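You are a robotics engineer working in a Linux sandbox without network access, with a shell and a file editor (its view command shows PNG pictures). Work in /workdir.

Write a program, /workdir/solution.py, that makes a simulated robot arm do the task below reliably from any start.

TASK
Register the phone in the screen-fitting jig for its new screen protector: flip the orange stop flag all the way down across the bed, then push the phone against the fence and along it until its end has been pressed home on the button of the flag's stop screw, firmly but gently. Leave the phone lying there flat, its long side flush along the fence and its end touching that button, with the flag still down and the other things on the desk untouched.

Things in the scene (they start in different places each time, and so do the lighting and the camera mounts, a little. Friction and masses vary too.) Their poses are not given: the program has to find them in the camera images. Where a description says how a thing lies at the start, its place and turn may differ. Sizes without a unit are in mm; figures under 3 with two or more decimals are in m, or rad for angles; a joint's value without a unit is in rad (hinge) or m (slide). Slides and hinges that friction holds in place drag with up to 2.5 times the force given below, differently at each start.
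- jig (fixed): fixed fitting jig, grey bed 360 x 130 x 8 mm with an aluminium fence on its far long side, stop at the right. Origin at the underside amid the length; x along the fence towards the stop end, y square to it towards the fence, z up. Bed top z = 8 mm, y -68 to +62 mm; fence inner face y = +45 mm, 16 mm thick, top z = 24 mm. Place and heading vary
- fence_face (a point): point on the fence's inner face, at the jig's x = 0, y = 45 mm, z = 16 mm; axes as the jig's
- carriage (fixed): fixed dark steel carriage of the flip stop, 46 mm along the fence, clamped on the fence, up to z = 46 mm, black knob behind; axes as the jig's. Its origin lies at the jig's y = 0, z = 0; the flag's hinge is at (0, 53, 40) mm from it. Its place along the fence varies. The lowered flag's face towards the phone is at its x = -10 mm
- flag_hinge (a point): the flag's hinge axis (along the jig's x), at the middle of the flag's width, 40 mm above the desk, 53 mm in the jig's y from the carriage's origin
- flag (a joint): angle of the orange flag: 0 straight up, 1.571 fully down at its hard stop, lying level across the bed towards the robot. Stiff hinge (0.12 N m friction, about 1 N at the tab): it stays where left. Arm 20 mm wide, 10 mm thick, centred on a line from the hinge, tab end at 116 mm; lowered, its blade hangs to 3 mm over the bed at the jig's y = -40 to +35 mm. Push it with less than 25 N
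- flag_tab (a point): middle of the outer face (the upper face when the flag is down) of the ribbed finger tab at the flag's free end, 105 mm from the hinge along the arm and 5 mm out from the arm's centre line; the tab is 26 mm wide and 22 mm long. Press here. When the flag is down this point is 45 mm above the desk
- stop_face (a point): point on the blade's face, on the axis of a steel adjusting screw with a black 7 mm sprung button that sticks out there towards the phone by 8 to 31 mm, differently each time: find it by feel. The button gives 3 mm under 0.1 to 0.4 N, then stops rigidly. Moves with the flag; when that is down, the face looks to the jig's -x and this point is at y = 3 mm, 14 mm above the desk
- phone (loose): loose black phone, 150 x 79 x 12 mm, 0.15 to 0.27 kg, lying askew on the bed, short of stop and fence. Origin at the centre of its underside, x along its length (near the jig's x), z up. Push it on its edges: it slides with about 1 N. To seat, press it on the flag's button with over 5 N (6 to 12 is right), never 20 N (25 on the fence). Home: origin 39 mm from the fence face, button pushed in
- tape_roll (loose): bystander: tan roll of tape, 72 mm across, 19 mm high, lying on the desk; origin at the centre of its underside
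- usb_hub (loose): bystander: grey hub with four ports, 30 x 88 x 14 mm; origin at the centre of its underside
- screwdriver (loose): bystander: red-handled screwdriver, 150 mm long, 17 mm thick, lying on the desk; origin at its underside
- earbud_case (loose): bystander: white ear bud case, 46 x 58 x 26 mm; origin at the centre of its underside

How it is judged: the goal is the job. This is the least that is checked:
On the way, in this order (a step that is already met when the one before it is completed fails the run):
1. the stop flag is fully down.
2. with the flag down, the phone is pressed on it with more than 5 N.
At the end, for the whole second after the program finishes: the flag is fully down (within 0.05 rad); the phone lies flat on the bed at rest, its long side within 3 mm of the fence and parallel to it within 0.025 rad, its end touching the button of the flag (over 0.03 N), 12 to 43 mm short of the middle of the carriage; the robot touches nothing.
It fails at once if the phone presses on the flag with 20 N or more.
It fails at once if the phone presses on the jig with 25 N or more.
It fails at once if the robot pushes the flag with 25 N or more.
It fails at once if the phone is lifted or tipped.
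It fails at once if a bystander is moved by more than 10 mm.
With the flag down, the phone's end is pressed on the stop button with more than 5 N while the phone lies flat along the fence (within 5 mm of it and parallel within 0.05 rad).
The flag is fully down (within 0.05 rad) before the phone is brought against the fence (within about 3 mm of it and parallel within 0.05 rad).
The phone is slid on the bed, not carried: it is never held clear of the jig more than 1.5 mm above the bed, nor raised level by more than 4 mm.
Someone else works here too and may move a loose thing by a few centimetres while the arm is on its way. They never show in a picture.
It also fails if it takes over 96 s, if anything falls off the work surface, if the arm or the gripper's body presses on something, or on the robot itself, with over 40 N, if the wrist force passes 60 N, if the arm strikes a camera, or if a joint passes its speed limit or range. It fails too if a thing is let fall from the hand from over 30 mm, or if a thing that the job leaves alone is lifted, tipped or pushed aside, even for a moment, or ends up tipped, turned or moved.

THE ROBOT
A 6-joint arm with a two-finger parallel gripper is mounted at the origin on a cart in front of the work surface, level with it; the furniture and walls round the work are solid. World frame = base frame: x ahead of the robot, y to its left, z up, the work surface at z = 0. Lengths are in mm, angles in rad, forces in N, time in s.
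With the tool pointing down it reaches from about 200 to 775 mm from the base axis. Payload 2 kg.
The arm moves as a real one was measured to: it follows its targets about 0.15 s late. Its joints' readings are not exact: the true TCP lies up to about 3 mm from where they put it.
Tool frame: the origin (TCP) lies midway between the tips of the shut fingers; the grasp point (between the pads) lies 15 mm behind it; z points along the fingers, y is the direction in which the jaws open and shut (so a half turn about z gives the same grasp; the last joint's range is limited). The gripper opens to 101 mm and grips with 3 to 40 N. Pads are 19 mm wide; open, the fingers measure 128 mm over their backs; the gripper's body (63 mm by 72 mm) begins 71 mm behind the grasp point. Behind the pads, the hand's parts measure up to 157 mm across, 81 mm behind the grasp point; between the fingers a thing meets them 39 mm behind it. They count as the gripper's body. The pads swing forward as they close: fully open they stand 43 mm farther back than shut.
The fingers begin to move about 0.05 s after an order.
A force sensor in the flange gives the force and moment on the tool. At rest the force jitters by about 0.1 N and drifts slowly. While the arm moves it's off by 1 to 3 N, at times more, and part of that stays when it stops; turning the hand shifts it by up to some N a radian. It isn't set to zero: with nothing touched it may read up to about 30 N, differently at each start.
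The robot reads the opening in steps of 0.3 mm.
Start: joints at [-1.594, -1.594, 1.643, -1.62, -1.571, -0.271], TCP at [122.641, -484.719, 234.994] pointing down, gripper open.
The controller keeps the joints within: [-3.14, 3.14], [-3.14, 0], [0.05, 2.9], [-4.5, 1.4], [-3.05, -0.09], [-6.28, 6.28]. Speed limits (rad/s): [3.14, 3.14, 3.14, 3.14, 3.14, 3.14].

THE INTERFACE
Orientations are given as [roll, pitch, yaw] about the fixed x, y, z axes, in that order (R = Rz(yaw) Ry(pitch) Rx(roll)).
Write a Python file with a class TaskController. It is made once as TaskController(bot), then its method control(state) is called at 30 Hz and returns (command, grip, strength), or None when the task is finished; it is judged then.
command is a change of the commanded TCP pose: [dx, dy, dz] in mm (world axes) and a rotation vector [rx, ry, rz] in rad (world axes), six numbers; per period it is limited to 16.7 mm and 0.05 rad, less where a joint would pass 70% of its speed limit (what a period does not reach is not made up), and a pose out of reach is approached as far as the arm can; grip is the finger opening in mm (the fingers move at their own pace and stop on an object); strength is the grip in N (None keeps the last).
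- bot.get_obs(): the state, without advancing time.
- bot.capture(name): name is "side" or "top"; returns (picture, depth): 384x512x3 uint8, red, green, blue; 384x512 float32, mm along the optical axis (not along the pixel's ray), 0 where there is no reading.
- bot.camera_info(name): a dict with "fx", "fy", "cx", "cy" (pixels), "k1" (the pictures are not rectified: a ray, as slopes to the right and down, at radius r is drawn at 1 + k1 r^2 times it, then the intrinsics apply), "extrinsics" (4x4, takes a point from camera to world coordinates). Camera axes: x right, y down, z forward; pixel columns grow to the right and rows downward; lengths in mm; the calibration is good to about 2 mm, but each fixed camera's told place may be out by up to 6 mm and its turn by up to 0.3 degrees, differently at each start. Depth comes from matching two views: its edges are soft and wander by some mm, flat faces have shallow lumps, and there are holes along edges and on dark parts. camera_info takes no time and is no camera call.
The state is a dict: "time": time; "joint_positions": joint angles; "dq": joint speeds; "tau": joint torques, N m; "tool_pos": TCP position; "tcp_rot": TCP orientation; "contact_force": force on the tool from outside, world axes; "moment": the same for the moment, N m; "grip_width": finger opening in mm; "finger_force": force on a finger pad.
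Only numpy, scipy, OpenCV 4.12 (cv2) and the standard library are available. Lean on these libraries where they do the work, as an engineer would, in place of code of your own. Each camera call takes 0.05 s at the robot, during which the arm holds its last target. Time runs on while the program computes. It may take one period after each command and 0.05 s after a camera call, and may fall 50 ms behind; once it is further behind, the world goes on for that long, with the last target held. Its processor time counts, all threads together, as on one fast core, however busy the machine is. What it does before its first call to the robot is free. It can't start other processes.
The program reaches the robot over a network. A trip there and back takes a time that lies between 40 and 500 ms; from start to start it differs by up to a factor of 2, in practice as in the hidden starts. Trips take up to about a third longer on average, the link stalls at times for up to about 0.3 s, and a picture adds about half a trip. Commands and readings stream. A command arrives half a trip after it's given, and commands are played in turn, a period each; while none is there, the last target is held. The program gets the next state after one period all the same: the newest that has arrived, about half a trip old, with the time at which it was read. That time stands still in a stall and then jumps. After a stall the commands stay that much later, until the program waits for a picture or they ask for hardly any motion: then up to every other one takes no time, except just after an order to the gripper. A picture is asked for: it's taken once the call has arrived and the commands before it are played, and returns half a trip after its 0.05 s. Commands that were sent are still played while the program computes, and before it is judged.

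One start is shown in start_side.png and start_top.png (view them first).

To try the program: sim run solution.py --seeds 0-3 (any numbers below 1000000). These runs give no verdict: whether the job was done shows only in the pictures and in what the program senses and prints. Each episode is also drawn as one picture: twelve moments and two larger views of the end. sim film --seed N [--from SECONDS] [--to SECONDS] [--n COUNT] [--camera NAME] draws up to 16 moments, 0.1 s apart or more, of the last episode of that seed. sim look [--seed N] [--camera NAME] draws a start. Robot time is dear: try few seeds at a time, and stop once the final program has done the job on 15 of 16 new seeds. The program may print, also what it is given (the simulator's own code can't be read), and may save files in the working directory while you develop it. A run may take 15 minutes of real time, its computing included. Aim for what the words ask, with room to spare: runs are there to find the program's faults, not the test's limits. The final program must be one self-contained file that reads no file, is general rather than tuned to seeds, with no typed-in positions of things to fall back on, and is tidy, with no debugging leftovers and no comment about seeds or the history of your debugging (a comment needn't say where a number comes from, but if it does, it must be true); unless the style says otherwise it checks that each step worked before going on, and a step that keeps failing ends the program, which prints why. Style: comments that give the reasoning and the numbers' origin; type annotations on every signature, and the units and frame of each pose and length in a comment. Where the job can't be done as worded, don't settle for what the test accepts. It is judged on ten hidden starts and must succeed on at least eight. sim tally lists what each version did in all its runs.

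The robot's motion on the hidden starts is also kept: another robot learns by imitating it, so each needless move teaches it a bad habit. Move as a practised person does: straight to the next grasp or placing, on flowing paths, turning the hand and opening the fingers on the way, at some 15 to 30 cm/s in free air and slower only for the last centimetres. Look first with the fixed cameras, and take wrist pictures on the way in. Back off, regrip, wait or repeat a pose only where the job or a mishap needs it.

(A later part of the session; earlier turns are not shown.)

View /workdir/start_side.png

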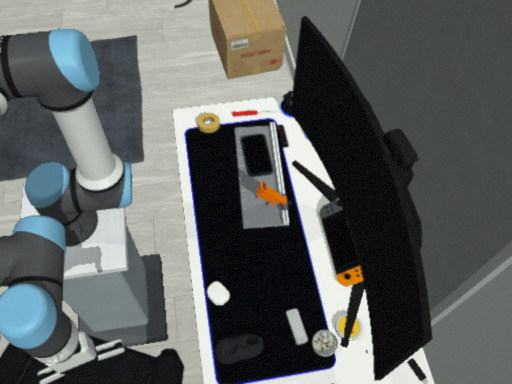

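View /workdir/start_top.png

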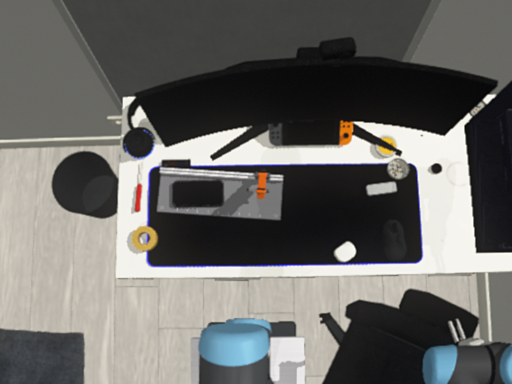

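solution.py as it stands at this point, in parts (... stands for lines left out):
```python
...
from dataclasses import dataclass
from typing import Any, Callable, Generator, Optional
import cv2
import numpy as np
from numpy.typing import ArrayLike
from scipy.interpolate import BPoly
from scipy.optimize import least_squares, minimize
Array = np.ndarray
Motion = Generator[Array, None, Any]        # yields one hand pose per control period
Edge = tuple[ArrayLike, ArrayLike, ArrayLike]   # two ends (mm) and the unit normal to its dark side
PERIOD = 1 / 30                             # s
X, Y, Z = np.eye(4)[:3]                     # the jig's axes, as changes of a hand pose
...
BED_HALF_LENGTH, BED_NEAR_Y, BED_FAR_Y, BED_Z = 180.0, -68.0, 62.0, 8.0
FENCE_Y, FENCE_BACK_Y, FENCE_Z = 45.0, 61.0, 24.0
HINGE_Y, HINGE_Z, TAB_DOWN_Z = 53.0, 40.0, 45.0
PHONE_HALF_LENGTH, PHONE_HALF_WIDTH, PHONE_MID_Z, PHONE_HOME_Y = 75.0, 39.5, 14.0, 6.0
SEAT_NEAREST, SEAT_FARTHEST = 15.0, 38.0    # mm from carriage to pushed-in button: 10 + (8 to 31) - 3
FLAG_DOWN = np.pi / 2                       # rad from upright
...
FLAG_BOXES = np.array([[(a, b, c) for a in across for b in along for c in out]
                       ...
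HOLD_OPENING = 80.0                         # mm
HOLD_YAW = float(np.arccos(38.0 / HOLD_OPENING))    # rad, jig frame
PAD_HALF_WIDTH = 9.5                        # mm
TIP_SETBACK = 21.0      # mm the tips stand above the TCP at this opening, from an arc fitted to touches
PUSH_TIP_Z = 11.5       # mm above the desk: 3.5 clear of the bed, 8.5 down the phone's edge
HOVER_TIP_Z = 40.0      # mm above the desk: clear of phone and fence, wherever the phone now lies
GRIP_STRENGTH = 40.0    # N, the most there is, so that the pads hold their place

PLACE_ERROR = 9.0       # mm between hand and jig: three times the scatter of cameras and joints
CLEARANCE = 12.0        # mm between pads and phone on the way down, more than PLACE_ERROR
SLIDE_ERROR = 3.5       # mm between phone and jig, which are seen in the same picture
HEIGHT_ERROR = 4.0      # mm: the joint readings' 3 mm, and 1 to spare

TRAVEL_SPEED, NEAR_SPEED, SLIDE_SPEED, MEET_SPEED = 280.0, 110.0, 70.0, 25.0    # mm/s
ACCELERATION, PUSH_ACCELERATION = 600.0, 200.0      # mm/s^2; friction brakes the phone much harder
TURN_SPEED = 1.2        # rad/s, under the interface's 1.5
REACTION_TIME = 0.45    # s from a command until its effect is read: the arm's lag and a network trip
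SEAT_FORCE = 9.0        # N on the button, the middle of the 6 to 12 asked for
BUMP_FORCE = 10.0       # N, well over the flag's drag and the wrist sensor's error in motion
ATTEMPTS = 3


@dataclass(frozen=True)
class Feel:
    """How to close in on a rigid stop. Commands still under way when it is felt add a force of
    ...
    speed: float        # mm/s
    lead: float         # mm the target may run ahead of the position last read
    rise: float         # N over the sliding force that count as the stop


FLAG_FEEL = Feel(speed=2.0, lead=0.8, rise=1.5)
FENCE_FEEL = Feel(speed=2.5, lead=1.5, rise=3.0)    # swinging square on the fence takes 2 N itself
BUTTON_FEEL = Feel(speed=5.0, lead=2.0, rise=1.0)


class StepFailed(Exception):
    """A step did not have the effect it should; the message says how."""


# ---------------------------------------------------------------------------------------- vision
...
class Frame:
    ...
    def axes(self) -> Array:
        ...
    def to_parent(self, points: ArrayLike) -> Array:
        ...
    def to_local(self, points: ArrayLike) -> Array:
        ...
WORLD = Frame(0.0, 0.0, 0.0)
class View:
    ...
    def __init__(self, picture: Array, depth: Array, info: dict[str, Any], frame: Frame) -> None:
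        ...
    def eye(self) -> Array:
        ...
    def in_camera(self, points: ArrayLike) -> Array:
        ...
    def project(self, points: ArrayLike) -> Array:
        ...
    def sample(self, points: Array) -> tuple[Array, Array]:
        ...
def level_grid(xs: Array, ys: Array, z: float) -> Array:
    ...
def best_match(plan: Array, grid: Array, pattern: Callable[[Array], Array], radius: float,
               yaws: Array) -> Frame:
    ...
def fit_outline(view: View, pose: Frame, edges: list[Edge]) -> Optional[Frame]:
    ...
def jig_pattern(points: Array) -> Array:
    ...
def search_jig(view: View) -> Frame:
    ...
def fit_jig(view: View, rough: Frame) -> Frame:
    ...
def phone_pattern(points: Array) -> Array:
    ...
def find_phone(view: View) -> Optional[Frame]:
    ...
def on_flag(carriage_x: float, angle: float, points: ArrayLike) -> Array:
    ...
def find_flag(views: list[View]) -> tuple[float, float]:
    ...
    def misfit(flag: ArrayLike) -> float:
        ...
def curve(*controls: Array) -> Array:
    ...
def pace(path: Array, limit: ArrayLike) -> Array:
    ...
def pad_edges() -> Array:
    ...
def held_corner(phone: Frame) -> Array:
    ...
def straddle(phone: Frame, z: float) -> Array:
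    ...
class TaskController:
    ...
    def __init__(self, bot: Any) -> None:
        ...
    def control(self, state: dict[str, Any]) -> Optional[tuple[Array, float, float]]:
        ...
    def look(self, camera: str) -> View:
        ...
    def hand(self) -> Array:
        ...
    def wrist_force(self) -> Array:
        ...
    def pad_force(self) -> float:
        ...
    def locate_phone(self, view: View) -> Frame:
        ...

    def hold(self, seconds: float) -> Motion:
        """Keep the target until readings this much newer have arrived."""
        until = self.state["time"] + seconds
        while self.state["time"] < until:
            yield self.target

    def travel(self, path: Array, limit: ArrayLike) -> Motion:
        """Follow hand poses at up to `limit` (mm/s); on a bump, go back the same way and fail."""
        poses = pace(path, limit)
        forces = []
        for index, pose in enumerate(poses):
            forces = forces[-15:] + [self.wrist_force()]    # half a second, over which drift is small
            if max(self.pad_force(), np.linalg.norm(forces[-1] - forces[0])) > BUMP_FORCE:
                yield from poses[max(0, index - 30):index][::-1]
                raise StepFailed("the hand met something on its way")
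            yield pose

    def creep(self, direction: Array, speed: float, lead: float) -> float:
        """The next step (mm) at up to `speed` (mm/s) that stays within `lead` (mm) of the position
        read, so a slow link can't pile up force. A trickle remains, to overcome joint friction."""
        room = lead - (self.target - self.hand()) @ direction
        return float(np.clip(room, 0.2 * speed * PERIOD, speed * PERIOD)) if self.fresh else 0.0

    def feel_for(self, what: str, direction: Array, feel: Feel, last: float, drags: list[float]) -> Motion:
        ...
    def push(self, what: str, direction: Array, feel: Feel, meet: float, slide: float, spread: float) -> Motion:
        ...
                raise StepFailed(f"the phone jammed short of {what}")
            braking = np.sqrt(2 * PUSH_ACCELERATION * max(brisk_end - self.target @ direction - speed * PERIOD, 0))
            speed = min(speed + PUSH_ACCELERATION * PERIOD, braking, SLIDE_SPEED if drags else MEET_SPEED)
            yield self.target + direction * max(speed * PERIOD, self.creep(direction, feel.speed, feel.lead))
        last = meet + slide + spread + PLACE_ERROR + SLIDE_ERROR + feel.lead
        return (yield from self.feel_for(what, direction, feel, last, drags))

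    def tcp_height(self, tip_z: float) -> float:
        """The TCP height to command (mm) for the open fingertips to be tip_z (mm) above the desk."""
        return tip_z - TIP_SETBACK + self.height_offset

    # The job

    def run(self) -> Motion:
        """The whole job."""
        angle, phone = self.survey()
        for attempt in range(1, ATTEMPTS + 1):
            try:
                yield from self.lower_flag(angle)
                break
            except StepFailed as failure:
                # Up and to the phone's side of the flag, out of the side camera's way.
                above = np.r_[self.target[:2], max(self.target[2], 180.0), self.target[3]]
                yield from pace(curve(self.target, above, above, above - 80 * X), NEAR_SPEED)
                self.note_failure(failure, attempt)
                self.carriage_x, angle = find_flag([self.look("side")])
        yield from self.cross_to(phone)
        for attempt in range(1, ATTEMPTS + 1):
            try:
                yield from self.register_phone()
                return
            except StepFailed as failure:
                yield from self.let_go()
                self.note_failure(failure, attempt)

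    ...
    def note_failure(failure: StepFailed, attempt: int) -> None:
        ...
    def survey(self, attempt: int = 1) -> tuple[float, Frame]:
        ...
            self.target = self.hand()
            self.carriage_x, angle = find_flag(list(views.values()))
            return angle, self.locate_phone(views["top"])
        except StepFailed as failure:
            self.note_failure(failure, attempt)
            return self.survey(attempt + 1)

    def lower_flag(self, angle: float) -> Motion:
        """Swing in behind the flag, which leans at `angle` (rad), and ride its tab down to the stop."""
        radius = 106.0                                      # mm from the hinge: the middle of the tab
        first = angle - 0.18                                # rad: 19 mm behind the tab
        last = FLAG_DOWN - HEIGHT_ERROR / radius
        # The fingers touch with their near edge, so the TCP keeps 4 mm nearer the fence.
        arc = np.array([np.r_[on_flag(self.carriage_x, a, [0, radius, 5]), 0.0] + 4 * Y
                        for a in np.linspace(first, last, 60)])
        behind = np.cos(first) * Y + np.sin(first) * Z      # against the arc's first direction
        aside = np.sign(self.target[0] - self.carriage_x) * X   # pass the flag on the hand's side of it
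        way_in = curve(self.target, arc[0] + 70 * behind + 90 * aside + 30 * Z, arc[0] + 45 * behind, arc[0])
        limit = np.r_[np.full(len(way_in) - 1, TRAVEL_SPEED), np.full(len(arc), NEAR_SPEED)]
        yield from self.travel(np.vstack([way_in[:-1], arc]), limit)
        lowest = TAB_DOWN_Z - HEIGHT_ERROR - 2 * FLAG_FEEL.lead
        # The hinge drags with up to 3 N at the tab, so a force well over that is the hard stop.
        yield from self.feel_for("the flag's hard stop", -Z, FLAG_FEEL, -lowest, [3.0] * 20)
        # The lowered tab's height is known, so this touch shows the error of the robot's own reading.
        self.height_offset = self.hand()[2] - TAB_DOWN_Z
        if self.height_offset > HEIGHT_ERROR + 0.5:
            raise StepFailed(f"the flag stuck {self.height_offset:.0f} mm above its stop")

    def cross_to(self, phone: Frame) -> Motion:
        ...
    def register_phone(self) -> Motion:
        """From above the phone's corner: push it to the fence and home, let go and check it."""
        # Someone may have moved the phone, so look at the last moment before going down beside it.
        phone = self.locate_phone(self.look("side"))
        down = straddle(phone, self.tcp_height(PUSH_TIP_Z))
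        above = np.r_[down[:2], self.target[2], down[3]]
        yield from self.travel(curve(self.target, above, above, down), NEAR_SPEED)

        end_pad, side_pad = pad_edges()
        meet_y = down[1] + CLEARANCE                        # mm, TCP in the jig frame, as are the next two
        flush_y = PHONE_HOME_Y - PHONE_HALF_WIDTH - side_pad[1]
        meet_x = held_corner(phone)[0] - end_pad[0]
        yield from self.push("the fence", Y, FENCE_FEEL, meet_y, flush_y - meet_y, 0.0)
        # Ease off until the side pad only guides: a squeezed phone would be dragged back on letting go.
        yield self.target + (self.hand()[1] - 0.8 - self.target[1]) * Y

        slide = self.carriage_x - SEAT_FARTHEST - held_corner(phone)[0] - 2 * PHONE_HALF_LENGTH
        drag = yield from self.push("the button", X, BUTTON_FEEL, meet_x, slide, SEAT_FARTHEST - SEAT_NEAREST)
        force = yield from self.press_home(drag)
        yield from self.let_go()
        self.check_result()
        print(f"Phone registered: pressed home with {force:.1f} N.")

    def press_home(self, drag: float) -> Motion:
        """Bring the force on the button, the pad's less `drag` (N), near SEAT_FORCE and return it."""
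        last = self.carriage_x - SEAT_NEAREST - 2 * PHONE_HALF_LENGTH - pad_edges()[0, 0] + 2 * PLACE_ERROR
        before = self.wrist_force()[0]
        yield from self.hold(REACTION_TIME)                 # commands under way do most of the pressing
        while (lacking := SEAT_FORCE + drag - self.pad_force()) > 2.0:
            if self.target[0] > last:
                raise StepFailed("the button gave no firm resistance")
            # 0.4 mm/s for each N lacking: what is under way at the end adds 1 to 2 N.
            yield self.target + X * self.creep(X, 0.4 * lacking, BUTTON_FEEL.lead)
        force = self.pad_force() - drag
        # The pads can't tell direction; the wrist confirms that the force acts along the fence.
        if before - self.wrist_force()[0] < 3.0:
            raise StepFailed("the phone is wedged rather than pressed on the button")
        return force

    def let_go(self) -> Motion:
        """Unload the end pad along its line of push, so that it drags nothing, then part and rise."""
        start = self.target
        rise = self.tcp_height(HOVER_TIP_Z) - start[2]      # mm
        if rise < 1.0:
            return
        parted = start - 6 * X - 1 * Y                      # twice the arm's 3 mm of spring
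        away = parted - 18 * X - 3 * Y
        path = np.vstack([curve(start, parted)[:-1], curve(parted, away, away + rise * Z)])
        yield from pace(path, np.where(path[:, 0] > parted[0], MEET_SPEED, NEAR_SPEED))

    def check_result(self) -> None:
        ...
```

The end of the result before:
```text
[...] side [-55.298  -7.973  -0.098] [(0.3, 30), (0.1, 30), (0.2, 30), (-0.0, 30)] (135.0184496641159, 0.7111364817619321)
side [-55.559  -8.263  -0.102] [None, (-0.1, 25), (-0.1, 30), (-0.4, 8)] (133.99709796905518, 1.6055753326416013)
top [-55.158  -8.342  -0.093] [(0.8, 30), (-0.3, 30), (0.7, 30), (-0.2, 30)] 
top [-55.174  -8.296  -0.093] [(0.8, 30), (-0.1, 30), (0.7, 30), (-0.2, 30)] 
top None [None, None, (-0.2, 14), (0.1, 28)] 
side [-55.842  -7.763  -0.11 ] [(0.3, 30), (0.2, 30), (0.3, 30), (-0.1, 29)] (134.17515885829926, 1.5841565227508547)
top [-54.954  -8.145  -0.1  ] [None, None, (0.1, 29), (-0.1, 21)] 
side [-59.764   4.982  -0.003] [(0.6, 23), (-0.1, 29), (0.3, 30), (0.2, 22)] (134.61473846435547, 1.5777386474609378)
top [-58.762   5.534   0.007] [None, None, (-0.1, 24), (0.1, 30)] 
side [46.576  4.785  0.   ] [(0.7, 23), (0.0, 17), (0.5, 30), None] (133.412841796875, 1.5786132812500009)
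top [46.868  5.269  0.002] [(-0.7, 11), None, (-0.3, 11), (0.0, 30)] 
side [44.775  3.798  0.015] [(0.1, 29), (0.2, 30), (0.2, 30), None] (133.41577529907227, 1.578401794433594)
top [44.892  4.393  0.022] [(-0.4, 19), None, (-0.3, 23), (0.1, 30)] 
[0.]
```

```bash
cd /workdir; cat > dev_tail.py <<'E'

import pickle
np.set_printoptions(precision=2,suppress=True,linewidth=160)
_Base=TaskController
class TaskController(_Base):
    def __init__(s,bot):
        super().__init__(bot); s.log=[]; s.pics=[]; s.tag=''
    def control(s,st):
        r=super().control(st); s.log.append((s.tag,st,s.target.copy()))
        if r is None:
            n='/workdir/data/r_%d_%d.pkl'%(s.jig.x,s.jig.y); print(n,'yaw %.2f cx %.1f h %.1f'%(s.jig.yaw,s.carriage_x,s.height_offset),np.subtract(*[(j.x,j.y,j.yaw*1000) for j in s.jig_seen_by.values()]))
            pickle.dump((s.log,s.jig.__dict__,s.pics),open(n,'wb'))
        return r
    def look(s,n):
        c=s.bot.capture(n); i=s.bot.camera_info(n); s.pics.append((n,c,i)); return View(*c,i,s.jig_seen_by[n])
    def locate_phone(s,v):
        p=super().locate_phone(v); print('  phone %.1f %.1f %.3f (pics %d)'%(p.x,p.y,p.yaw,len(s.pics))); return p
def _wrap(name):
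    f=getattr(_Base,name)
    def g(s,*a):
        s.tag=name+(a[0] if a and isinstance(a[0],str) else ''); i=len(s.log)
        try: r=yield from f(s,*a)
        finally:
            L=s.log[i:]; ex=''
            if name=='push':
                t=[s.jig.to_local(l[1]['tool_pos'])@a[1][:3] for l in L if l[1]['finger_force']>.15]; t=[q for q in t if q>a[3]-9]
                if t: ex='touch err %.1f slide err %.1f (of %.0f)'%(t[0]-a[3],s.hand()@a[1]-t[0]-a[4],a[4])
            if L: print('%-15s t %.1f'%(s.tag,s.state['time']),s.hand(),'pad max %.1f med %.1f'%(2*max(l[1]['finger_force'] for l in L),2*np.median([l[1]['finger_force'] for l in L])),ex)
        return r
    setattr(TaskController,name,g)
for _n in ('lower_flag','cross_to','push','press_home','let_go'): _wrap(_n)
E
cat > tr.py <<'E'
from solution import *
import pickle,sys
np.set_printoptions(precision=2,suppress=True,linewidth=160)
log,j,pics=pickle.load(open(sys.argv[1],'rb')); j=Frame(**j); a,b,k=float(sys.argv[2]),float(sys.argv[3]),int(sys.argv[4])
L=[l for l in log if a<=l[1]['time']<=b]; f0=L[0][1]['contact_force']
for t,st,p in L[::k]: print(t[-8:],'%.2f'%st['time'],p[:3],j.to_local(st['tool_pos']),(st['contact_force']-f0)@j.axes(),round(st['grip_width']),round(2*st['finger_force'],1))
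E
cat solution.py dev_tail.py > dev.py; sim run dev.py --seeds 1-3
```

```text
seed 1: ran (21.45 s, 0.21 s of it while the program computed)
  peaks (forces smoothed over 0.04 s; joint_speed as a share of its limit): {'wrist_N': 7.94, 'joint_speed': 0.22}
  printed:
      phone -56.2 -20.3 0.010 (pics 2)
    lower_flag      t 8.2 [110.49 -48.64  43.36   0.  ] pad max 3.0 med 1.7 
    cross_to        t 9.7 [-98.82 -60.23  35.95   1.01] pad max 7.5 med 0.0 
      phone -56.7 -20.3 0.008 (pics 3)
    pushthe fence   t 13.6 [-113.01  -22.5   -11.27    1.08] pad max 3.7 med 0.9 touch err 0.7 slide err -0.3 (of 26)
    pushthe button  t 17.3 [-39.89 -23.31 -11.14   1.08] pad max 7.2 med 0.5 touch err 3.5 slide err 3.6 (of 54)
    press_home      t 18.9 [-37.75 -23.33 -11.24   1.08] pad max 7.4 med 4.7 
    let_go          t 19.8 [-56.54 -26.74  -0.53   1.08] pad max 7.8 med 2.5 
      phone 1.7 5.5 0.007 (pics 4)
    Phone registered: pressed home with 7.0 N.
    /workdir/data/r_507_28.pkl yaw -1.38 cx 110.4 h -1.6 [-6.09 13.05  2.23]
seed 2: ran (23.57 s, 0.18 s of it while the program computed)
  peaks (forces smoothed over 0.04 s; joint_speed as a share of its limit): {'wrist_N': 10.99, 'joint_speed': 0.25}
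  printed:
      phone -64.6 -11.8 -0.065 (pics 2)
    lower_flag      t 8.4 [125.94 -48.99  43.29  -0.  ] pad max 3.1 med 2.4 
    cross_to        t 9.9 [-92.41 -50.68  44.5    0.94] pad max 9.8 med 0.0 
      phone -65.0 -12.1 -0.085 (pics 3)
    pushthe fence   t 13.8 [-124.35  -27.95  -11.33    1.08] pad max 4.2 med 1.4 touch err -4.8 slide err -0.3 (of 17)
    pushthe button  t 19.1 [-17.99 -28.75 -11.17   1.08] pad max 9.6 med 0.6 touch err 6.7 slide err 6.7 (of 81)
    press_home      t 20.9 [-16.   -28.82 -11.27   1.08] pad max 7.7 med 4.4 
    let_go          t 21.7 [-29.91 -31.49  -7.23   1.08] pad max 8.3 med 5.9 
      phone 20.3 5.3 -0.010 (pics 4)
    Phone registered: pressed home with 7.0 N.
    /workdir/data/r_535_-95.pkl yaw -1.75 cx 125.9 h -1.7 [ 0.29 -5.27 -4.4 ]
seed 3: ran (21.93 s, 0.2 s of it while the program computed)
  peaks (forces smoothed over 0.04 s; joint_speed as a share of its limit): {'wrist_N': 9.4, 'joint_speed': 0.23}
  printed:
      phone -49.7 -19.0 0.001 (pics 2)
    lower_flag      t 7.8 [ 98.14 -48.82  43.45  -0.  ] pad max 2.3 med 0.8 
    cross_to        t 9.2 [-86.77 -58.35  40.77   0.97] pad max 9.3 med 0.0 
      phone -49.9 -19.3 0.005 (pics 3)
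    pushthe fence   t 13.1 [-106.22  -25.02  -11.18    1.08] pad max 3.8 med 0.8 touch err -1.6 slide err -0.5 (of 25)
    pushthe button  t 17.8 [-52.82 -25.86 -11.07   1.08] pad max 7.8 med 0.4 touch err -4.5 slide err 10.9 (of 35)
    press_home      t 19.4 [-50.63 -25.91 -11.15   1.08] pad max 7.4 med 4.6 
    let_go          t 20.2 [-68.34 -29.12  -2.51   1.08] pad max 7.9 med 3.8 
      phone -5.5 5.2 0.007 (pics 4)
    Phone registered: pressed home with 7.0 N.
    /workdir/data/r_446_-16.pkl yaw -1.53 cx 98.1 h -1.6 [-3.25 -0.54  3.19]
seed 1 drawn, picture: /workdir/pics/film_10_1.png
seed 2 drawn, picture: /workdir/pics/film_10_2.png
seed 3 drawn, picture: /workdir/pics/film_10_3.png
3 run
```

```bash
cd /workdir; python3 tr.py data/r_535_-95.pkl 4 23 4
```

View /workdir/pics/film_10_2.png

```text
wer_flag 4.03 [125.89 -40.71  81.38] [126.02 -15.17 117.32] [0. 0. 0.] 0 2.6
wer_flag 4.17 [125.89 -45.45  67.65] [126.   -25.12 106.62] [-0.4  -3.34  1.25] 0 2.6
wer_flag 4.31 [125.89 -48.15  54.26] [126.   -33.93  93.95] [-0.29 -2.39  1.05] 0 2.6
wer_flag 4.42 [125.89 -48.74  49.  ] [125.98 -39.73  82.61] [-0.06 -3.83  1.  ] 0 2.6
wer_flag 4.57 [125.89 -48.74  48.94] [125.96 -44.95  68.06] [-0.65 -3.59  0.63] 0 2.6
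wer_flag 4.70 [125.89 -48.74  48.89] [125.94 -47.81  55.83] [ 0.62 -3.06  0.07] 0 2.5
wer_flag 4.83 [125.89 -48.74  48.84] [125.93 -48.61  50.43] [ 0.06 -2.15 -0.21] 0 2.4
wer_flag 4.97 [125.89 -48.74  48.68] [125.97 -48.72  49.29] [ 0.29 -2.38 -0.02] 0 2.4
wer_flag 5.10 [125.89 -48.74  48.41] [125.99 -48.74  49.05] [ 0.21 -2.4  -0.16] 0 2.4
wer_flag 5.23 [125.89 -48.74  48.16] [125.97 -48.75  48.96] [ 0.09 -2.6  -0.02] 0 2.4
wer_flag 5.36 [125.89 -48.74  48.01] [125.95 -48.73  48.81] [ 0.18 -2.72  0.04] 0 2.4
wer_flag 5.49 [125.89 -48.74  47.77] [125.94 -48.75  48.57] [-0.04 -2.87  0.07] 0 2.4
wer_flag 5.63 [125.89 -48.74  47.51] [125.97 -48.77  48.3 ] [ 0.23 -3.26  0.18] 0 2.4
wer_flag 5.77 [125.89 -48.74  47.31] [125.95 -48.8   48.1 ] [ 0.43 -3.13  0.37] 0 2.4
wer_flag 5.89 [125.89 -48.74  47.07] [125.94 -48.81  47.87] [ 0.24 -3.33  0.48] 0 2.4
wer_flag 6.03 [125.89 -48.74  46.86] [125.95 -48.8   47.66] [-0.1  -3.54  0.32] 0 2.4
wer_flag 6.17 [125.89 -48.74  46.65] [125.98 -48.8   47.45] [ 0.11 -3.42  0.18] 0 2.4
wer_flag 6.30 [125.89 -48.74  46.38] [125.94 -48.86  47.16] [ 0.24 -3.1  -0.07] 0 2.4
wer_flag 6.42 [125.89 -48.74  46.13] [125.95 -48.85  46.93] [ 0.4  -3.37  0.05] 0 2.4
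wer_flag 6.57 [125.89 -48.74  45.93] [125.97 -48.83  46.73] [ 0.15 -3.79  0.  ] 0 2.4
wer_flag 6.71 [125.89 -48.74  45.7 ] [125.95 -48.87  46.44] [ 0.36 -3.56 -0.1 ] 0 2.4
wer_flag 6.83 [125.89 -48.74  45.46] [125.97 -48.84  46.26] [ 0.35 -3.8   0.21] 0 2.4
wer_flag 6.97 [125.89 -48.74  45.2 ] [125.93 -48.91  45.96] [ 0.26 -3.79  0.01] 0 2.4
wer_flag 7.10 [125.89 -48.74  44.96] [125.94 -48.93  45.72] [ 0.3  -4.2   0.04] 0 2.4
wer_flag 7.23 [125.89 -48.74  44.74] [125.95 -48.92  45.53] [ 0.5  -4.18  0.26] 0 2.4
wer_flag 7.37 [125.89 -48.74  44.48] [125.96 -48.96  45.23] [ 0.09 -4.5   0.22] 0 2.5
wer_flag 7.51 [125.89 -48.74  44.21] [125.93 -48.92  45.  ] [ 0.11 -4.36 -0.1 ] 0 2.5
wer_flag 7.63 [125.89 -48.74  44.01] [125.98 -48.9   44.81] [ 0.26 -4.41 -0.12] 0 2.5
wer_flag 7.77 [125.89 -48.74  43.8 ] [125.94 -48.94  44.52] [ 0.15 -4.43 -0.12] 0 2.5
wer_flag 7.90 [125.89 -48.74  43.53] [125.94 -48.91  44.31] [ 0.25 -4.87 -0.28] 0 2.5
wer_flag 8.03 [125.89 -48.74  43.28] [125.95 -48.92  44.08] [ 0.21 -4.49  0.29] 0 2.5
wer_flag 8.17 [125.89 -48.74  43.02] [125.97 -48.97  43.81] [ 0.36 -4.47  0.07] 0 2.5
wer_flag 8.30 [125.89 -48.74  42.78] [125.94 -48.98  43.55] [ 0.04 -4.79  0.24] 0 2.5
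cross_to 8.43 [125.86 -48.74  43.2 ] [125.94 -48.99  43.29] [ 0.03 -5.27  1.74] 0 4.1
cross_to 8.57 [123.19 -48.77  50.13] [125.98 -48.93  43.2 ] [-0.44 -6.15  4.48] 0 7.0
cross_to 8.70 [108.29 -48.93  59.5 ] [126.   -48.92  43.07] [-0.83 -7.32  7.32] 0 9.8
cross_to 8.83 [ 80.75 -49.23  65.51] [125.68 -48.86  44.04] [ 0.99 -1.63 -2.84] 0 0.0
cross_to 8.97 [ 44.63 -49.63  67.56] [121.55 -48.86  50.52] [ 1.49 -1.87 -3.68] 9 0.0
cross_to 9.11 [  7.96 -50.03  66.13] [105.27 -48.81  59.35] [ 1.92 -1.99 -2.99] 27 0.0
cross_to 9.23 [-28.67 -50.44  61.89] [ 79.71 -48.84  64.83] [ 0.27 -1.12 -3.16] 43 0.0
cross_to 9.37 [-64.85 -50.83  54.55] [ 45.19 -49.14  66.9 ] [ 0.14 -1.56 -2.51] 60 0.0
cross_to 9.50 [-96.72 -51.19  43.76] [  8.92 -49.42  65.76] [ 0.95 -1.3  -3.16] 77 0.0
cross_to 9.63 [-116.47  -51.4    31.26] [-27.61 -49.83  61.54] [ 1.1  -1.   -3.28] 80 0.0
cross_to 9.76 [-123.04  -51.47   20.24] [-61.27 -50.17  54.79] [ 0.25 -1.64 -3.28] 80 0.0
cross_to 9.89 [-123.66  -51.47   17.25] [-92.41 -50.68  44.5 ] [-0.89 -1.32 -3.07] 80 0.0
cross_to 10.42 [-124.36  -51.44   10.89] [-123.26  -51.53   17.44] [-0.9  -1.64 -2.47] 80 0.0
cross_to 10.54 [-124.42  -51.44   -3.09] [-123.34  -51.51   17.31] [-0.64 -1.51 -2.71] 80 0.0
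cross_to 10.68 [-124.42  -51.44  -10.73] [-123.8   -51.35   16.37] [-1.11 -1.49 -2.36] 80 0.0
he fence 10.82 [-124.42  -50.11  -11.21] [-124.29  -51.27    8.97] [-0.46 -1.32 -1.98] 80 0.0
he fence 10.95 [-124.42  -46.77  -11.21] [-124.4   -51.47   -2.91] [-0.84 -1.21 -2.68] 80 0.0
he fence 11.08 [-124.42  -43.44  -11.21] [-124.42  -51.41   -9.46] [-0.97 -1.55 -2.54] 80 0.0
he fence 11.22 [-124.42  -40.11  -11.21] [-124.42  -49.63  -10.89] [-1.33 -1.95 -2.35] 80 0.0
he fence 11.35 [-124.42  -36.81  -11.21] [-124.4   -46.64  -11.17] [-0.86 -1.88 -2.86] 80 0.0
he fence 11.48 [-124.42  -34.39  -11.21] [-124.39  -43.53  -11.19] [-1.07 -2.45 -2.75] 80 0.6
he fence 11.60 [-124.42  -31.69  -11.21] [-124.4   -40.7   -11.22] [-1.23 -2.68 -2.85] 80 0.5
he fence 11.76 [-124.42  -31.11  -11.21] [-124.4   -37.08  -11.24] [-1.45 -2.1  -2.52] 80 0.5
he fence 11.88 [-124.42  -31.05  -11.21] [-124.43  -34.58  -11.2 ] [-1.16 -2.11 -2.52] 80 0.5
he fence 12.03 [-124.42  -30.91  -11.21] [-124.33  -32.19  -11.26] [-0.48 -3.27 -2.31] 80 1.6
he fence 12.14 [-124.42  -30.58  -11.21] [-124.35  -31.49  -11.26] [-0.58 -3.48 -2.42] 80 1.7
he fence 12.28 [-124.42  -30.25  -11.21] [-124.35  -31.23  -11.23] [-0.4  -3.44 -2.31] 80 1.6
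he fence 12.42 [-124.42  -29.91  -11.21] [-124.34  -31.07  -11.24] [-0.52 -3.32 -2.31] 80 1.6
he fence 12.53 [-124.42  -29.58  -11.21] [-124.33  -30.83  -11.28] [-0.32 -3.45 -2.47] 80 1.6
he fence 12.69 [-124.42  -29.25  -11.21] [-124.34  -30.42  -11.24] [-0.21 -3.41 -2.21] 80 1.5
he fence 12.82 [-124.42  -28.91  -11.21] [-124.37  -30.12  -11.28] [-0.34 -3.55 -2.32] 80 1.5
he fence 12.94 [-124.42  -28.58  -11.21] [-124.35  -29.79  -11.26] [-0.24 -3.5  -2.11] 80 1.5
he fence 13.08 [-124.42  -28.25  -11.21] [-124.36  -29.42  -11.25] [-0.33 -3.18 -2.69] 80 1.4
he fence 13.22 [-124.42  -27.91  -11.21] [-124.35  -29.07  -11.26] [-0.37 -3.45 -2.56] 80 1.4
he fence 13.35 [-124.42  -27.58  -11.21] [-124.38  -28.75  -11.23] [-0.26 -3.49 -2.67] 80 1.4
he fence 13.48 [-124.42  -27.25  -11.21] [-124.35  -28.45  -11.28] [-0.19 -3.55 -2.23] 80 1.4
he fence 13.62 [-124.42  -26.91  -11.21] [-124.37  -28.16  -11.3 ] [-0.39 -4.3  -1.88] 80 2.3
he fence 13.74 [-124.42  -26.58  -11.21] [-124.32  -28.01  -11.34] [-0.42 -6.14 -0.96] 80 4.2
e button 13.88 [-123.09  -28.75  -11.21] [-124.35  -27.89  -11.38] [-0.64 -8.38  0.71] 80 6.6
e button 14.01 [-119.76  -28.75  -11.21] [-124.36  -27.78  -11.44] [ -0.43 -10.85   2.28] 80 8.9
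e button 14.15 [-116.42  -28.75  -11.21] [-124.23  -28.15  -11.32] [-1.07 -3.51 -1.89] 80 1.9
e button 14.28 [-113.09  -28.75  -11.21] [-122.76  -28.58  -11.18] [-1.37 -1.67 -3.21] 80 0.0
e button 14.42 [-109.76  -28.75  -11.21] [-119.79  -28.75  -11.21] [-1.58 -1.15 -3.04] 80 0.0
e button 14.55 [-106.42  -28.75  -11.21] [-116.45  -28.71  -11.16] [-1.55 -1.79 -3.25] 80 0.0
e button 14.68 [-103.09  -28.75  -11.21] [-113.16  -28.74  -11.2 ] [-1.43 -1.33 -3.07] 80 0.0
e button 14.82 [-99.76 -28.75 -11.21] [-109.82  -28.75  -11.18] [-1.27 -1.79 -3.09] 80 0.0
e button 14.95 [-96.42 -28.75 -11.21] [-106.49  -28.8   -11.23] [-1.53 -1.64 -2.91] 80 0.0
e button 15.07 [-90.87 -28.75 -11.21] [-103.42  -28.78  -11.18] [-2.2  -1.67 -2.88] 80 0.5
e button 15.22 [-82.09 -28.75 -11.21] [-99.85 -28.78 -11.2 ] [-2.17 -1.44 -3.09] 80 0.5
e button 15.35 [-72.76 -28.75 -11.21] [-96.29 -28.73 -11.17] [-2.41 -1.8  -2.97] 80 0.5
e button 15.48 [-63.42 -28.75 -11.21] [-90.54 -28.79 -11.21] [-2.07 -1.79 -2.17] 80 0.5
e button 15.62 [-54.09 -28.75 -11.21] [-82.22 -28.73 -11.18] [-1.8  -1.42 -2.58] 80 0.5
e button 15.75 [-44.76 -28.75 -11.21] [-73.05 -28.75 -11.2 ] [-2.43 -2.13 -2.61] 80 0.6
e button 15.88 [-36.2  -28.75 -11.21] [-63.75 -28.76 -11.2 ] [-2.41 -1.46 -2.58] 80 0.6
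e button 16.02 [-30.84 -28.75 -11.21] [-54.43 -28.73 -11.18] [-1.49 -1.4  -2.28] 80 0.6
e button 16.14 [-28.6  -28.75 -11.21] [-45.68 -28.75 -11.21] [-2.06 -2.03 -2.72] 80 0.6
e button 16.28 [-28.13 -28.75 -11.21] [-36.96 -28.72 -11.17] [-1.95 -1.32 -2.89] 80 0.6
e button 16.42 [-28.   -28.75 -11.21] [-31.58 -28.76 -11.18] [-1.95 -1.5  -2.48] 80 0.6
e button 16.55 [-27.6  -28.75 -11.21] [-29.1  -28.75 -11.18] [-1.89 -1.21 -2.59] 80 0.6
e button 16.68 [-26.93 -28.75 -11.21] [-28.33 -28.79 -11.19] [-1.95 -1.83 -3.01] 80 0.6
e button 16.79 [-26.26 -28.75 -11.21] [-28.15 -28.79 -11.22] [-1.96 -1.48 -2.82] 80 0.6
e button 16.95 [-26.1  -28.75 -11.21] [-27.63 -28.78 -11.2 ] [-1.89 -1.56 -2.78] 80 0.6
e button 17.08 [-25.43 -28.75 -11.21] [-27.16 -28.79 -11.23] [-2.26 -1.74 -2.77] 80 0.6
e button 17.22 [-24.76 -28.75 -11.21] [-26.75 -28.77 -11.18] [-2.14 -1.72 -2.81] 80 0.6
e button 17.35 [-24.27 -28.75 -11.21] [-26.27 -28.78 -11.18] [-2.41 -1.62 -2.73] 80 0.6
e button 17.48 [-23.7  -28.75 -11.21] [-25.65 -28.75 -11.17] [-2.23 -1.53 -3.18] 80 0.6
e button 17.62 [-23.13 -28.75 -11.21] [-24.97 -28.74 -11.16] [-1.91 -1.46 -2.8 ] 80 0.6
e button 17.75 [-22.47 -28.75 -11.21] [-24.37 -28.78 -11.21] [-2.18 -1.76 -3.12] 80 0.6
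e button 17.88 [-21.82 -28.75 -11.21] [-23.82 -28.77 -11.17] [-2.07 -1.69 -2.86] 80 0.6
e button 18.02 [-21.2  -28.75 -11.21] [-23.15 -28.77 -11.18] [-2.01 -1.56 -2.61] 80 0.6
e button 18.15 [-20.56 -28.75 -11.21] [-22.52 -28.75 -11.19] [-2.17 -1.64 -2.85] 80 0.6
e button 18.28 [-19.91 -28.75 -11.21] [-21.91 -28.79 -11.19] [-2.44 -1.56 -2.37] 80 0.6
e button 18.42 [-19.31 -28.75 -11.21] [-21.31 -28.77 -11.2 ] [-2.11 -1.81 -2.56] 80 0.8
e button 18.55 [-18.67 -28.75 -11.21] [-20.67 -28.78 -11.22] [-2.73 -1.93 -2.9 ] 80 0.8
e button 18.68 [-18.06 -28.75 -11.21] [-20.03 -28.78 -11.19] [-2.39 -1.35 -2.77] 80 0.9
e button 18.82 [-17.45 -28.75 -11.21] [-19.42 -28.79 -11.21] [-2.73 -1.48 -2.59] 80 1.0
e button 18.94 [-16.88 -28.75 -11.21] [-18.88 -28.75 -11.18] [-2.9  -1.59 -2.62] 80 1.0
e button 18.97 [-16.74 -28.75 -11.21] [-18.74 -28.79 -11.22] [-3.1  -1.64 -2.67] 80 1.0
ess_home 19.22 [-16.74 -28.75 -11.21] [-17.83 -28.78 -11.19] [-4.37 -1.73 -2.73] 80 2.7
ess_home 19.35 [-16.74 -28.75 -11.21] [-17.66 -28.8  -11.24] [-4.73 -1.67 -2.46] 80 3.2
ess_home 19.48 [-16.74 -28.75 -11.21] [-17.35 -28.78 -11.22] [-5.8  -1.73 -2.65] 80 4.0
ess_home 19.62 [-16.66 -28.75 -11.21] [-17.29 -28.78 -11.22] [-5.7  -1.8  -2.59] 80 4.1
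ess_home 19.75 [-16.36 -28.75 -11.21] [-17.27 -28.76 -11.2 ] [-5.8  -1.67 -2.54] 80 4.2
ess_home 19.89 [-16.07 -28.75 -11.21] [-17.3  -28.79 -11.22] [-5.77 -1.73 -2.76] 80 4.2
ess_home 20.02 [-15.77 -28.75 -11.21] [-17.16 -28.8  -11.24] [-6.17 -1.77 -2.67] 80 4.4
ess_home 20.15 [-15.51 -28.75 -11.21] [-16.96 -28.78 -11.21] [-6.59 -1.51 -2.76] 80 5.0
ess_home 20.28 [-15.27 -28.75 -11.21] [-16.75 -28.75 -11.19] [-7.06 -1.75 -2.92] 80 5.5
ess_home 20.42 [-15.06 -28.75 -11.21] [-16.56 -28.79 -11.23] [-7.58 -1.67 -2.58] 80 6.1
ess_home 20.55 [-14.89 -28.75 -11.21] [-16.37 -28.77 -11.23] [-8.05 -1.49 -2.59] 80 6.6
ess_home 20.68 [-14.74 -28.75 -11.21] [-16.19 -28.82 -11.26] [-8.72 -1.37 -2.56] 80 7.1
ess_home 20.82 [-14.61 -28.75 -11.21] [-16.05 -28.79 -11.23] [-9.22 -1.62 -2.43] 80 7.5
let_go 20.96 [-15.62 -28.93 -11.21] [-15.91 -28.82 -11.28] [-9.26 -1.28 -2.31] 80 7.9
let_go 21.07 [-18.78 -29.45 -11.21] [-15.82 -28.84 -11.29] [-9.92 -1.28 -2.39] 80 8.2
let_go 21.22 [-22.94 -30.15 -11.08] [-15.76 -28.82 -11.26] [-10.27  -1.49  -2.37] 80 8.3
let_go 21.34 [-32.42 -31.73  -6.27] [-16.6  -28.99 -11.24] [-6.08 -1.36 -2.55] 80 4.8
let_go 21.48 [-37.71 -32.61   6.28] [-18.91 -29.46 -11.2 ] [-0.64 -1.53 -2.75] 80 0.0
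let_go 21.62 [-38.55 -32.75  16.05] [-24.31 -30.46 -10.46] [-0.57 -1.64 -3.32] 80 0.0
```

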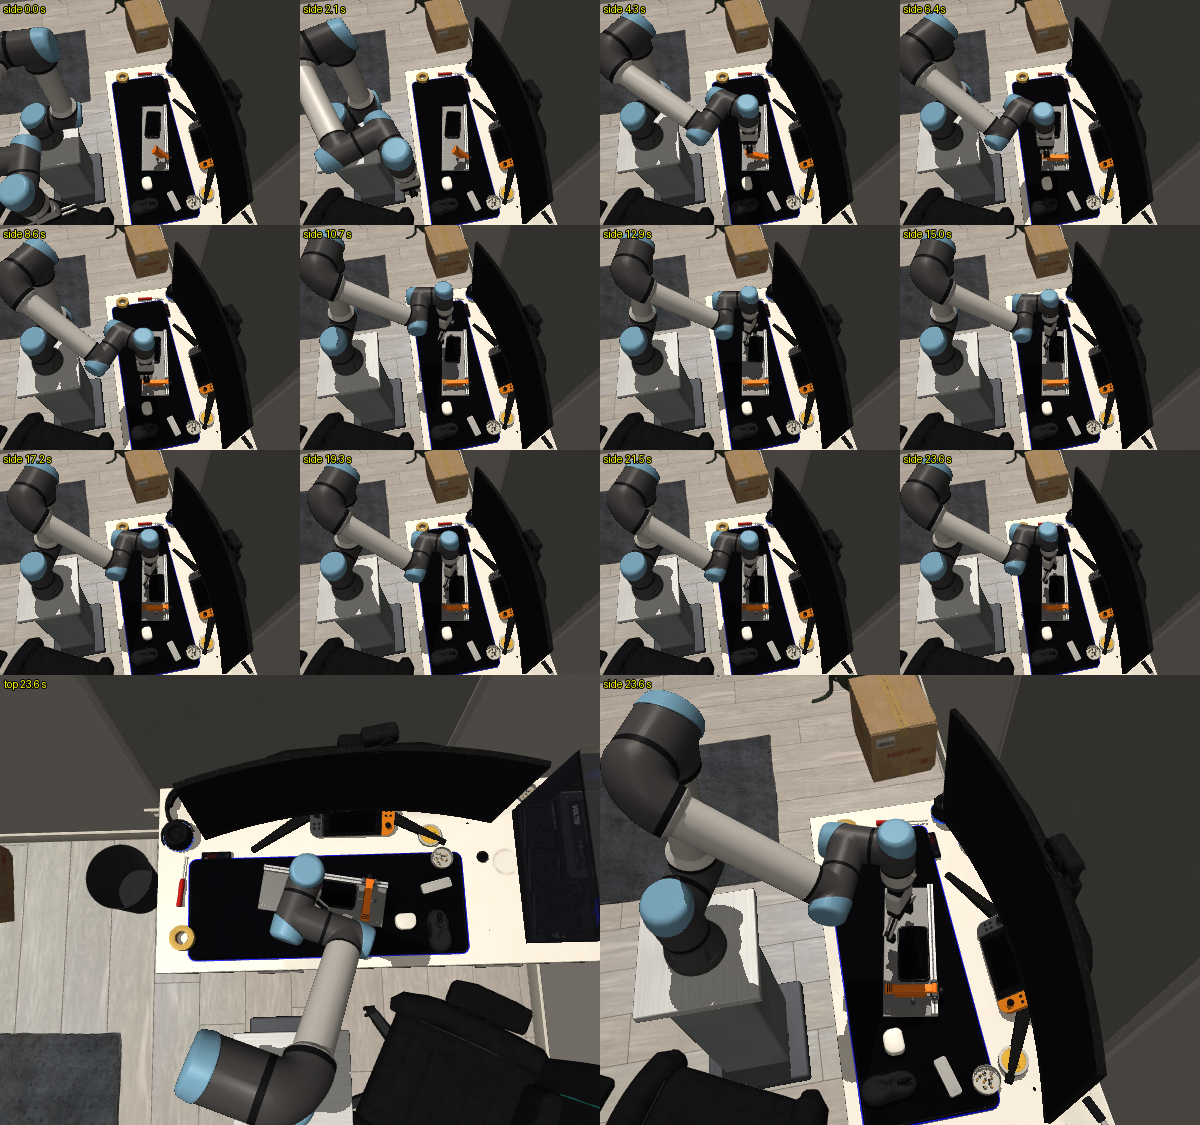

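```bash
cd /workdir; python3 - <<'E'
s=open('solution.py').read()
def R(a,b):
    global s
    assert s.count(a)==1,a
    s=s.replace(a,b)
R("PLACE_ERROR = 9.0       # mm between hand and jig: three times the scatter of cameras and joints","PLACE_ERROR = 12.0      # mm between hand and jig: three times the scatter of cameras and joints")
R("CLEARANCE = 12.0 ","CLEARANCE = 15.0 ")
R("SLIDE_ERROR = 3.5 ","SLIDE_ERROR = 3.0 ")
R("HEIGHT_ERROR = 4.0      # mm: the joint readings' 3 mm, and 1 to spare","HEIGHT_ERROR = 3.0      # mm: the stated error of the TCP's reading")
R("REACTION_TIME = 0.45    # s from a command until its effect is read: the arm's lag and a network trip\nSEAT_FORCE = 9.0        # N on the button, the middle of the 6 to 12 asked for\n","")
R("BUTTON_FEEL = Feel(speed=5.0, lead=2.0, rise=1.0)\n","BUTTON_FEEL = Feel(speed=7.0, lead=2.6, rise=1.0)\nSEAT_FEEL = Feel(speed=3.0, lead=1.6, rise=6.5)     # ends near 9 N, amid the 6 to 12 asked for\n")
a=s.index("    def hold("); b=s.index("    def travel("); s=s[:a]+s[b:]
a=s.index("    def creep("); b=s.index("    def tcp_height(")
s=s[:a]+'''    def creep(self, direction: Array, feel: Feel) -> float:
        """The next step (mm) along a jig axis that keeps within the lead, so that a slow link can't
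        pile up force. A trickle remains, to overcome the joints' friction."""
        room = feel.lead - (self.target - self.hand()) @ direction
        return float(np.clip(room, 0.2 * feel.speed * PERIOD, feel.speed * PERIOD)) if self.fresh else 0.0

    def feel_for(self, what: str, direction: Array, feel: Feel, last: float, drag: float) -> Motion:
        """Creep along a jig axis, at most to `last` (mm along it), until the pads feel a stop
        on top of the sliding force `drag` (N)."""
        while self.pad_force() < drag + feel.rise:
            if self.target @ direction > last:
                raise StepFailed(f"{what} was not felt where it should be")
            yield self.target + direction * self.creep(direction, feel)

    def push(self, what: str, direction: Array, feel: Feel, meet: float, slide: float, spread: float) -> Motion:
        """Push the phone along a jig axis up to a stop. The pad should meet the phone with the TCP
        at `meet` (mm along that axis), and the stop lie `slide` to `slide + spread` mm farther.
        Returns the force (N) that sliding took."""
        last = meet + slide + spread + PLACE_ERROR + SLIDE_ERROR + feel.lead
        brisk_end = meet + max(slide, 0.0) - PLACE_ERROR    # mm; the stop can't come before this
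        unloaded = self.wrist_force()
        drags: list[float] = []
        speed = 0.0
        # Even past brisk_end, a first touch may yet show that there is room to go on briskly.
        while self.target @ direction < brisk_end or (not drags and self.hand() @ direction < meet + PLACE_ERROR):
            here = self.hand() @ direction
            if here > meet - PLACE_ERROR and self.pad_force() > TOUCH_FORCE:
                if not drags:                               # first touch: the cameras' error drops out
                    brisk_end = min(here, meet + PLACE_ERROR / 2) + slide - SLIDE_ERROR
                drags.append(self.pad_force())
            if (unloaded - self.wrist_force()) @ direction[:3] > BUMP_FORCE:
                raise StepFailed(f"the phone jammed short of {what}")
            braking = np.sqrt(2 * PUSH_ACCELERATION * max(brisk_end - self.target @ direction - speed * PERIOD, 0))
            speed = min(speed + PUSH_ACCELERATION * PERIOD, braking, SLIDE_SPEED if drags else MEET_SPEED)
            yield self.target + direction * max(speed * PERIOD, self.creep(direction, feel))
        drag = min(float(np.median(drags or [1.0])), 2.0)   # the phone is said to slide with about 1 N
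        yield from self.feel_for(what, direction, feel, last, drag)
        return drag

'''+s[b:]
R("BUMP_FORCE = 10.0 ","TOUCH_FORCE = 0.2       # N on the pads, less than the lightest phone takes to slide\nBUMP_FORCE = 10.0 ")
R("radius = 106.0                                      # mm from the hinge: the middle of the tab","radius = 104.0                                      # mm from the hinge: amid the tab")
R("first = angle - 0.18                                # rad: 19 mm behind the tab","first = angle - 0.2                                 # rad: 21 mm behind the tab")
R("lowest = TAB_DOWN_Z - HEIGHT_ERROR - 2 * FLAG_FEEL.lead","lowest = TAB_DOWN_Z - 2 * HEIGHT_ERROR - FLAG_FEEL.lead")
R("[3.0] * 20","3.0")
R("HEIGHT_ERROR + 0.5","HEIGHT_ERROR + FLAG_FEEL.lead")
R("force = yield from self.press_home(drag)","yield from self.press_home(drag)")
R('print(f"Phone registered: pressed home with {force:.1f} N.")','print("Phone registered.")')
a=s.index("    def press_home("); b=s.index("    def let_go(")
s=s[:a]+'''    def press_home(self, drag: float) -> Motion:
        """Press on from the first firm contact with the button; sliding takes `drag` (N) of the push."""
        before = self.wrist_force()[0]
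        yield from self.feel_for("the button's rigid stop", X, SEAT_FEEL, self.target[0] + PLACE_ERROR, drag)
        # The pads can't tell direction; the wrist confirms that the force acts along the fence.
        if before - self.wrist_force()[0] < 2.0:
            raise StepFailed("the phone is wedged rather than pressed on the button")

'''+s[b:]
R("70.0, 25.0","80.0, 35.0")
R("14.0, 6.0\n","14.0, 5.5\n")
R("PHONE_HALF_LENGTH, PHONE_HALF_WIDTH, PHONE_MID_Z, PHONE_HOME_Y = 75.0, 39.5, 14.0, 5.5","PHONE_HALF_LENGTH, PHONE_HALF_WIDTH, PHONE_MID_Z = 75.0, 39.5, 14.0\nPHONE_HOME_Y = FENCE_Y - PHONE_HALF_WIDTH")
open('solution.py','w').write(s)
E
cat >> dev_tail.py <<'E'
def _run(s):
    yield from _Base.run(s)
    s.tag='audit'
    a=s.target; b=np.array([s.carriage_x+90,-60,110,0.6])
    yield from pace(curve(a,a+100*Z,b),280)
    for _ in range(5): yield s.target
    p=find_phone(s.look('top')); print('AUDIT x %.1f y %.1f yaw %.3f short %.1f'%(p.x,p.y,p.yaw,s.carriage_x-p.x-75))
TaskController.run=_run
E
cat solution.py dev_tail.py > dev.py; sim run dev.py --seeds 4-9 | grep -v drawn
```

```text
seed 4: ran (23.65 s, 0.22 s of it while the program computed)
  peaks (forces smoothed over 0.04 s; joint_speed as a share of its limit): {'wrist_N': 9.34, 'joint_speed': 0.25}
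  printed:
      phone -44.6 -12.9 -0.004 (pics 2)
    lower_flag      t 9.0 [124.41 -46.59  43.24   0.  ] pad max 4.4 med 1.8 
    cross_to        t 10.4 [-75.38 -54.97  44.53   0.94] pad max 9.3 med 0.0 
      phone -45.2 -14.2 -0.003 (pics 3)
    pushthe fence   t 14.6 [-104.55  -18.65  -11.4     1.08] pad max 3.3 med 0.6 touch err 5.2 slide err -0.5 (of 20)
    pushthe button  t 18.2 [-27.47 -19.43 -11.21   1.08] pad max 8.4 med 0.6 touch err 0.1 slide err 5.4 (of 57)
    press_home      t 18.9 [-25.53 -19.55 -11.25   1.08] pad max 6.9 med 5.8 
    let_go          t 19.6 [-38.48 -21.97  -7.84   1.08] pad max 8.0 med 6.8 
      phone 17.4 4.7 -0.004 (pics 4)
    Phone registered.
    AUDIT x 17.5 y 6.1 yaw 0.001 short 31.8
    /workdir/data/r_556_0.pkl yaw -1.76 cx 124.3 h -1.8 [-3.9   3.25 -4.35]
seed 5: ran (21.63 s, 0.21 s of it while the program computed)
  peaks (forces smoothed over 0.04 s; joint_speed as a share of its limit): {'wrist_N': 10.42, 'joint_speed': 0.25}
  printed:
      phone -73.7 -7.6 -0.049 (pics 2)
    lower_flag      t 7.5 [ 96.78 -46.78  43.36  -0.  ] pad max 4.0 med 1.0 
    cross_to        t 8.9 [-118.31  -49.82   37.61    1.  ] pad max 10.0 med 0.0 
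      phone -74.5 -7.6 -0.055 (pics 3)
    pushthe fence   t 13.6 [-135.79  -21.89  -11.32    1.08] pad max 3.4 med 0.5 touch err 1.0 slide err 0.5 (of 12)
    pushthe button  t 16.4 [-57.48 -22.71 -11.15   1.08] pad max 7.5 med 0.5 touch err 2.2 slide err 0.9 (of 60)
    press_home      t 17.1 [-55.4  -22.77 -11.15   1.08] pad max 6.8 med 5.3 
    let_go          t 17.8 [-72.18 -25.92  -3.38   1.08] pad max 8.1 med 5.1 
      phone -15.7 5.3 0.004 (pics 4)
    Phone registered.
    AUDIT x -14.7 y 5.7 yaw -0.000 short 36.4
    /workdir/data/r_481_7.pkl yaw -1.67 cx 96.7 h -1.6 [ 0.88 -2.13 -5.81]
seed 6: ran (21.85 s, 0.22 s of it while the program computed)
  peaks (forces smoothed over 0.04 s; joint_speed as a share of its limit): {'wrist_N': 9.94, 'joint_speed': 0.23}
  printed:
      phone -51.7 -19.5 0.067 (pics 2)
    lower_flag      t 8.0 [143.93 -46.78  43.31   0.  ] pad max 3.7 med 1.9 
    cross_to        t 9.5 [-91.97 -63.02  38.12   1.  ] pad max 9.4 med 0.0 
      phone -52.0 -19.2 0.070 (pics 3)
    pushthe fence   t 13.3 [-110.99  -27.13  -11.31    1.08] pad max 3.2 med 0.5 touch err -3.6 slide err -0.1 (of 26)
    pushthe button  t 16.5 [-10.21 -27.91 -11.22   1.08] pad max 8.2 med 0.5 touch err 2.2 slide err 1.0 (of 80)
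    press_home      t 17.2 [ -8.08 -27.93 -11.25   1.08] pad max 6.7 med 5.9 
    let_go          t 17.9 [-23.85 -30.89  -5.28   1.08] pad max 8.0 med 5.7 
      phone 31.5 5.2 0.011 (pics 4)
    Phone registered.
    AUDIT x 32.2 y 5.3 yaw 0.005 short 36.7
    /workdir/data/r_532_-14.pkl yaw -1.63 cx 143.9 h -1.7 [-4.79 -5.96  4.31]
seed 7: ran (24.86 s, 0.22 s of it while the program computed)
  peaks (forces smoothed over 0.04 s; joint_speed as a share of its limit): {'wrist_N': 10.79, 'joint_speed': 0.24}
  printed:
      phone -47.5 -14.6 -0.042 (pics 2)
    lower_flag      t 8.6 [109.71 -46.74  43.29  -0.  ] pad max 4.2 med 1.2 
    cross_to        t 10.0 [-74.4  -55.43  47.54   0.91] pad max 10.4 med 0.0 
      phone -47.4 -15.4 -0.042 (pics 3)
    pushthe fence   t 14.2 [-108.33  -23.25  -11.34    1.08] pad max 3.1 med 0.5 touch err 1.1 slide err -1.0 (of 20)
    pushthe button  t 19.2 [-32.08 -24.15 -11.26   1.08] pad max 8.4 med 0.6 touch err 2.5 slide err 13.1 (of 46)
    press_home      t 20.1 [-30.01 -24.17 -11.27   1.08] pad max 7.0 med 5.6 
    let_go          t 20.7 [-40.81 -26.25  -9.28   1.08] pad max 8.0 med 7.1 
      phone 8.0 4.6 0.000 (pics 4)
    Phone registered.
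    AUDIT x 9.5 y 5.9 yaw 0.005 short 25.2
    /workdir/data/r_530_2.pkl yaw -1.69 cx 109.7 h -1.7 [ 5.14 -1.58 -1.33]
seed 8: ran (28.08 s, 0.17 s of it while the program computed)
  peaks (forces smoothed over 0.04 s; joint_speed as a share of its limit): {'wrist_N': 10.15, 'joint_speed': 0.21}
  printed:
      phone -71.0 -14.1 -0.045 (pics 2)
    lower_flag      t 9.8 [138.51 -46.65  43.2    0.  ] pad max 4.0 med 2.1 
    cross_to        t 11.4 [-93.31 -55.03  46.44   0.92] pad max 9.3 med 0.0 
      phone -71.4 -14.9 -0.045 (pics 3)
    pushthe fence   t 15.8 [-132.32  -22.85  -11.43    1.08] pad max 2.8 med 1.0 touch err 0.5 slide err 0.0 (of 19)
    pushthe button  t 22.3 [ -5.52 -23.62 -11.29   1.08] pad max 9.2 med 0.5 touch err -4.5 slide err 17.9 (of 98)
    press_home      t 23.2 [ -3.46 -23.67 -11.36   1.08] pad max 6.9 med 5.6 
    let_go          t 23.9 [-12.63 -25.54 -10.17   1.08] pad max 8.0 med 7.3 
      phone 43.5 5.3 0.003 (pics 4)
    Phone registered.
    AUDIT x 44.1 y 6.3 yaw 0.011 short 19.3
    /workdir/data/r_527_72.pkl yaw -1.45 cx 138.4 h -1.8 [-1.21  7.38 -3.5 ]
seed 9: ran (22.39 s, 0.21 s of it while the program computed)
  peaks (forces smoothed over 0.04 s; joint_speed as a share of its limit): {'wrist_N': 9.44, 'joint_speed': 0.22}
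  printed:
      phone -74.2 -15.5 -0.084 (pics 2)
    lower_flag      t 8.4 [131.09 -46.79  43.15   0.  ] pad max 4.0 med 1.2 
    cross_to        t 9.9 [-111.62  -56.18   40.75    0.98] pad max 8.9 med 0.0 
      phone -74.4 -15.8 -0.086 (pics 3)
    pushthe fence   t 13.3 [-136.65  -24.94  -11.44    1.08] pad max 3.1 med 0.6 touch err 1.0 slide err -2.5 (of 19)
    pushthe button  t 17.1 [-18.92 -25.76 -11.38   1.08] pad max 7.9 med 0.5 touch err 3.5 slide err 3.9 (of 95)
    press_home      t 17.8 [-16.98 -25.74 -11.5    1.08] pad max 7.0 med 5.8 
    let_go          t 18.4 [-32.1  -28.67  -6.01   1.08] pad max 8.2 med 5.9 
      phone 21.8 4.8 -0.002 (pics 4)
    Phone registered.
    AUDIT x 22.1 y 5.3 yaw 0.009 short 34.0
    /workdir/data/r_536_-110.pkl yaw -1.45 cx 131.0 h -1.8 [11.79 -2.47 -8.66]
6 run
```

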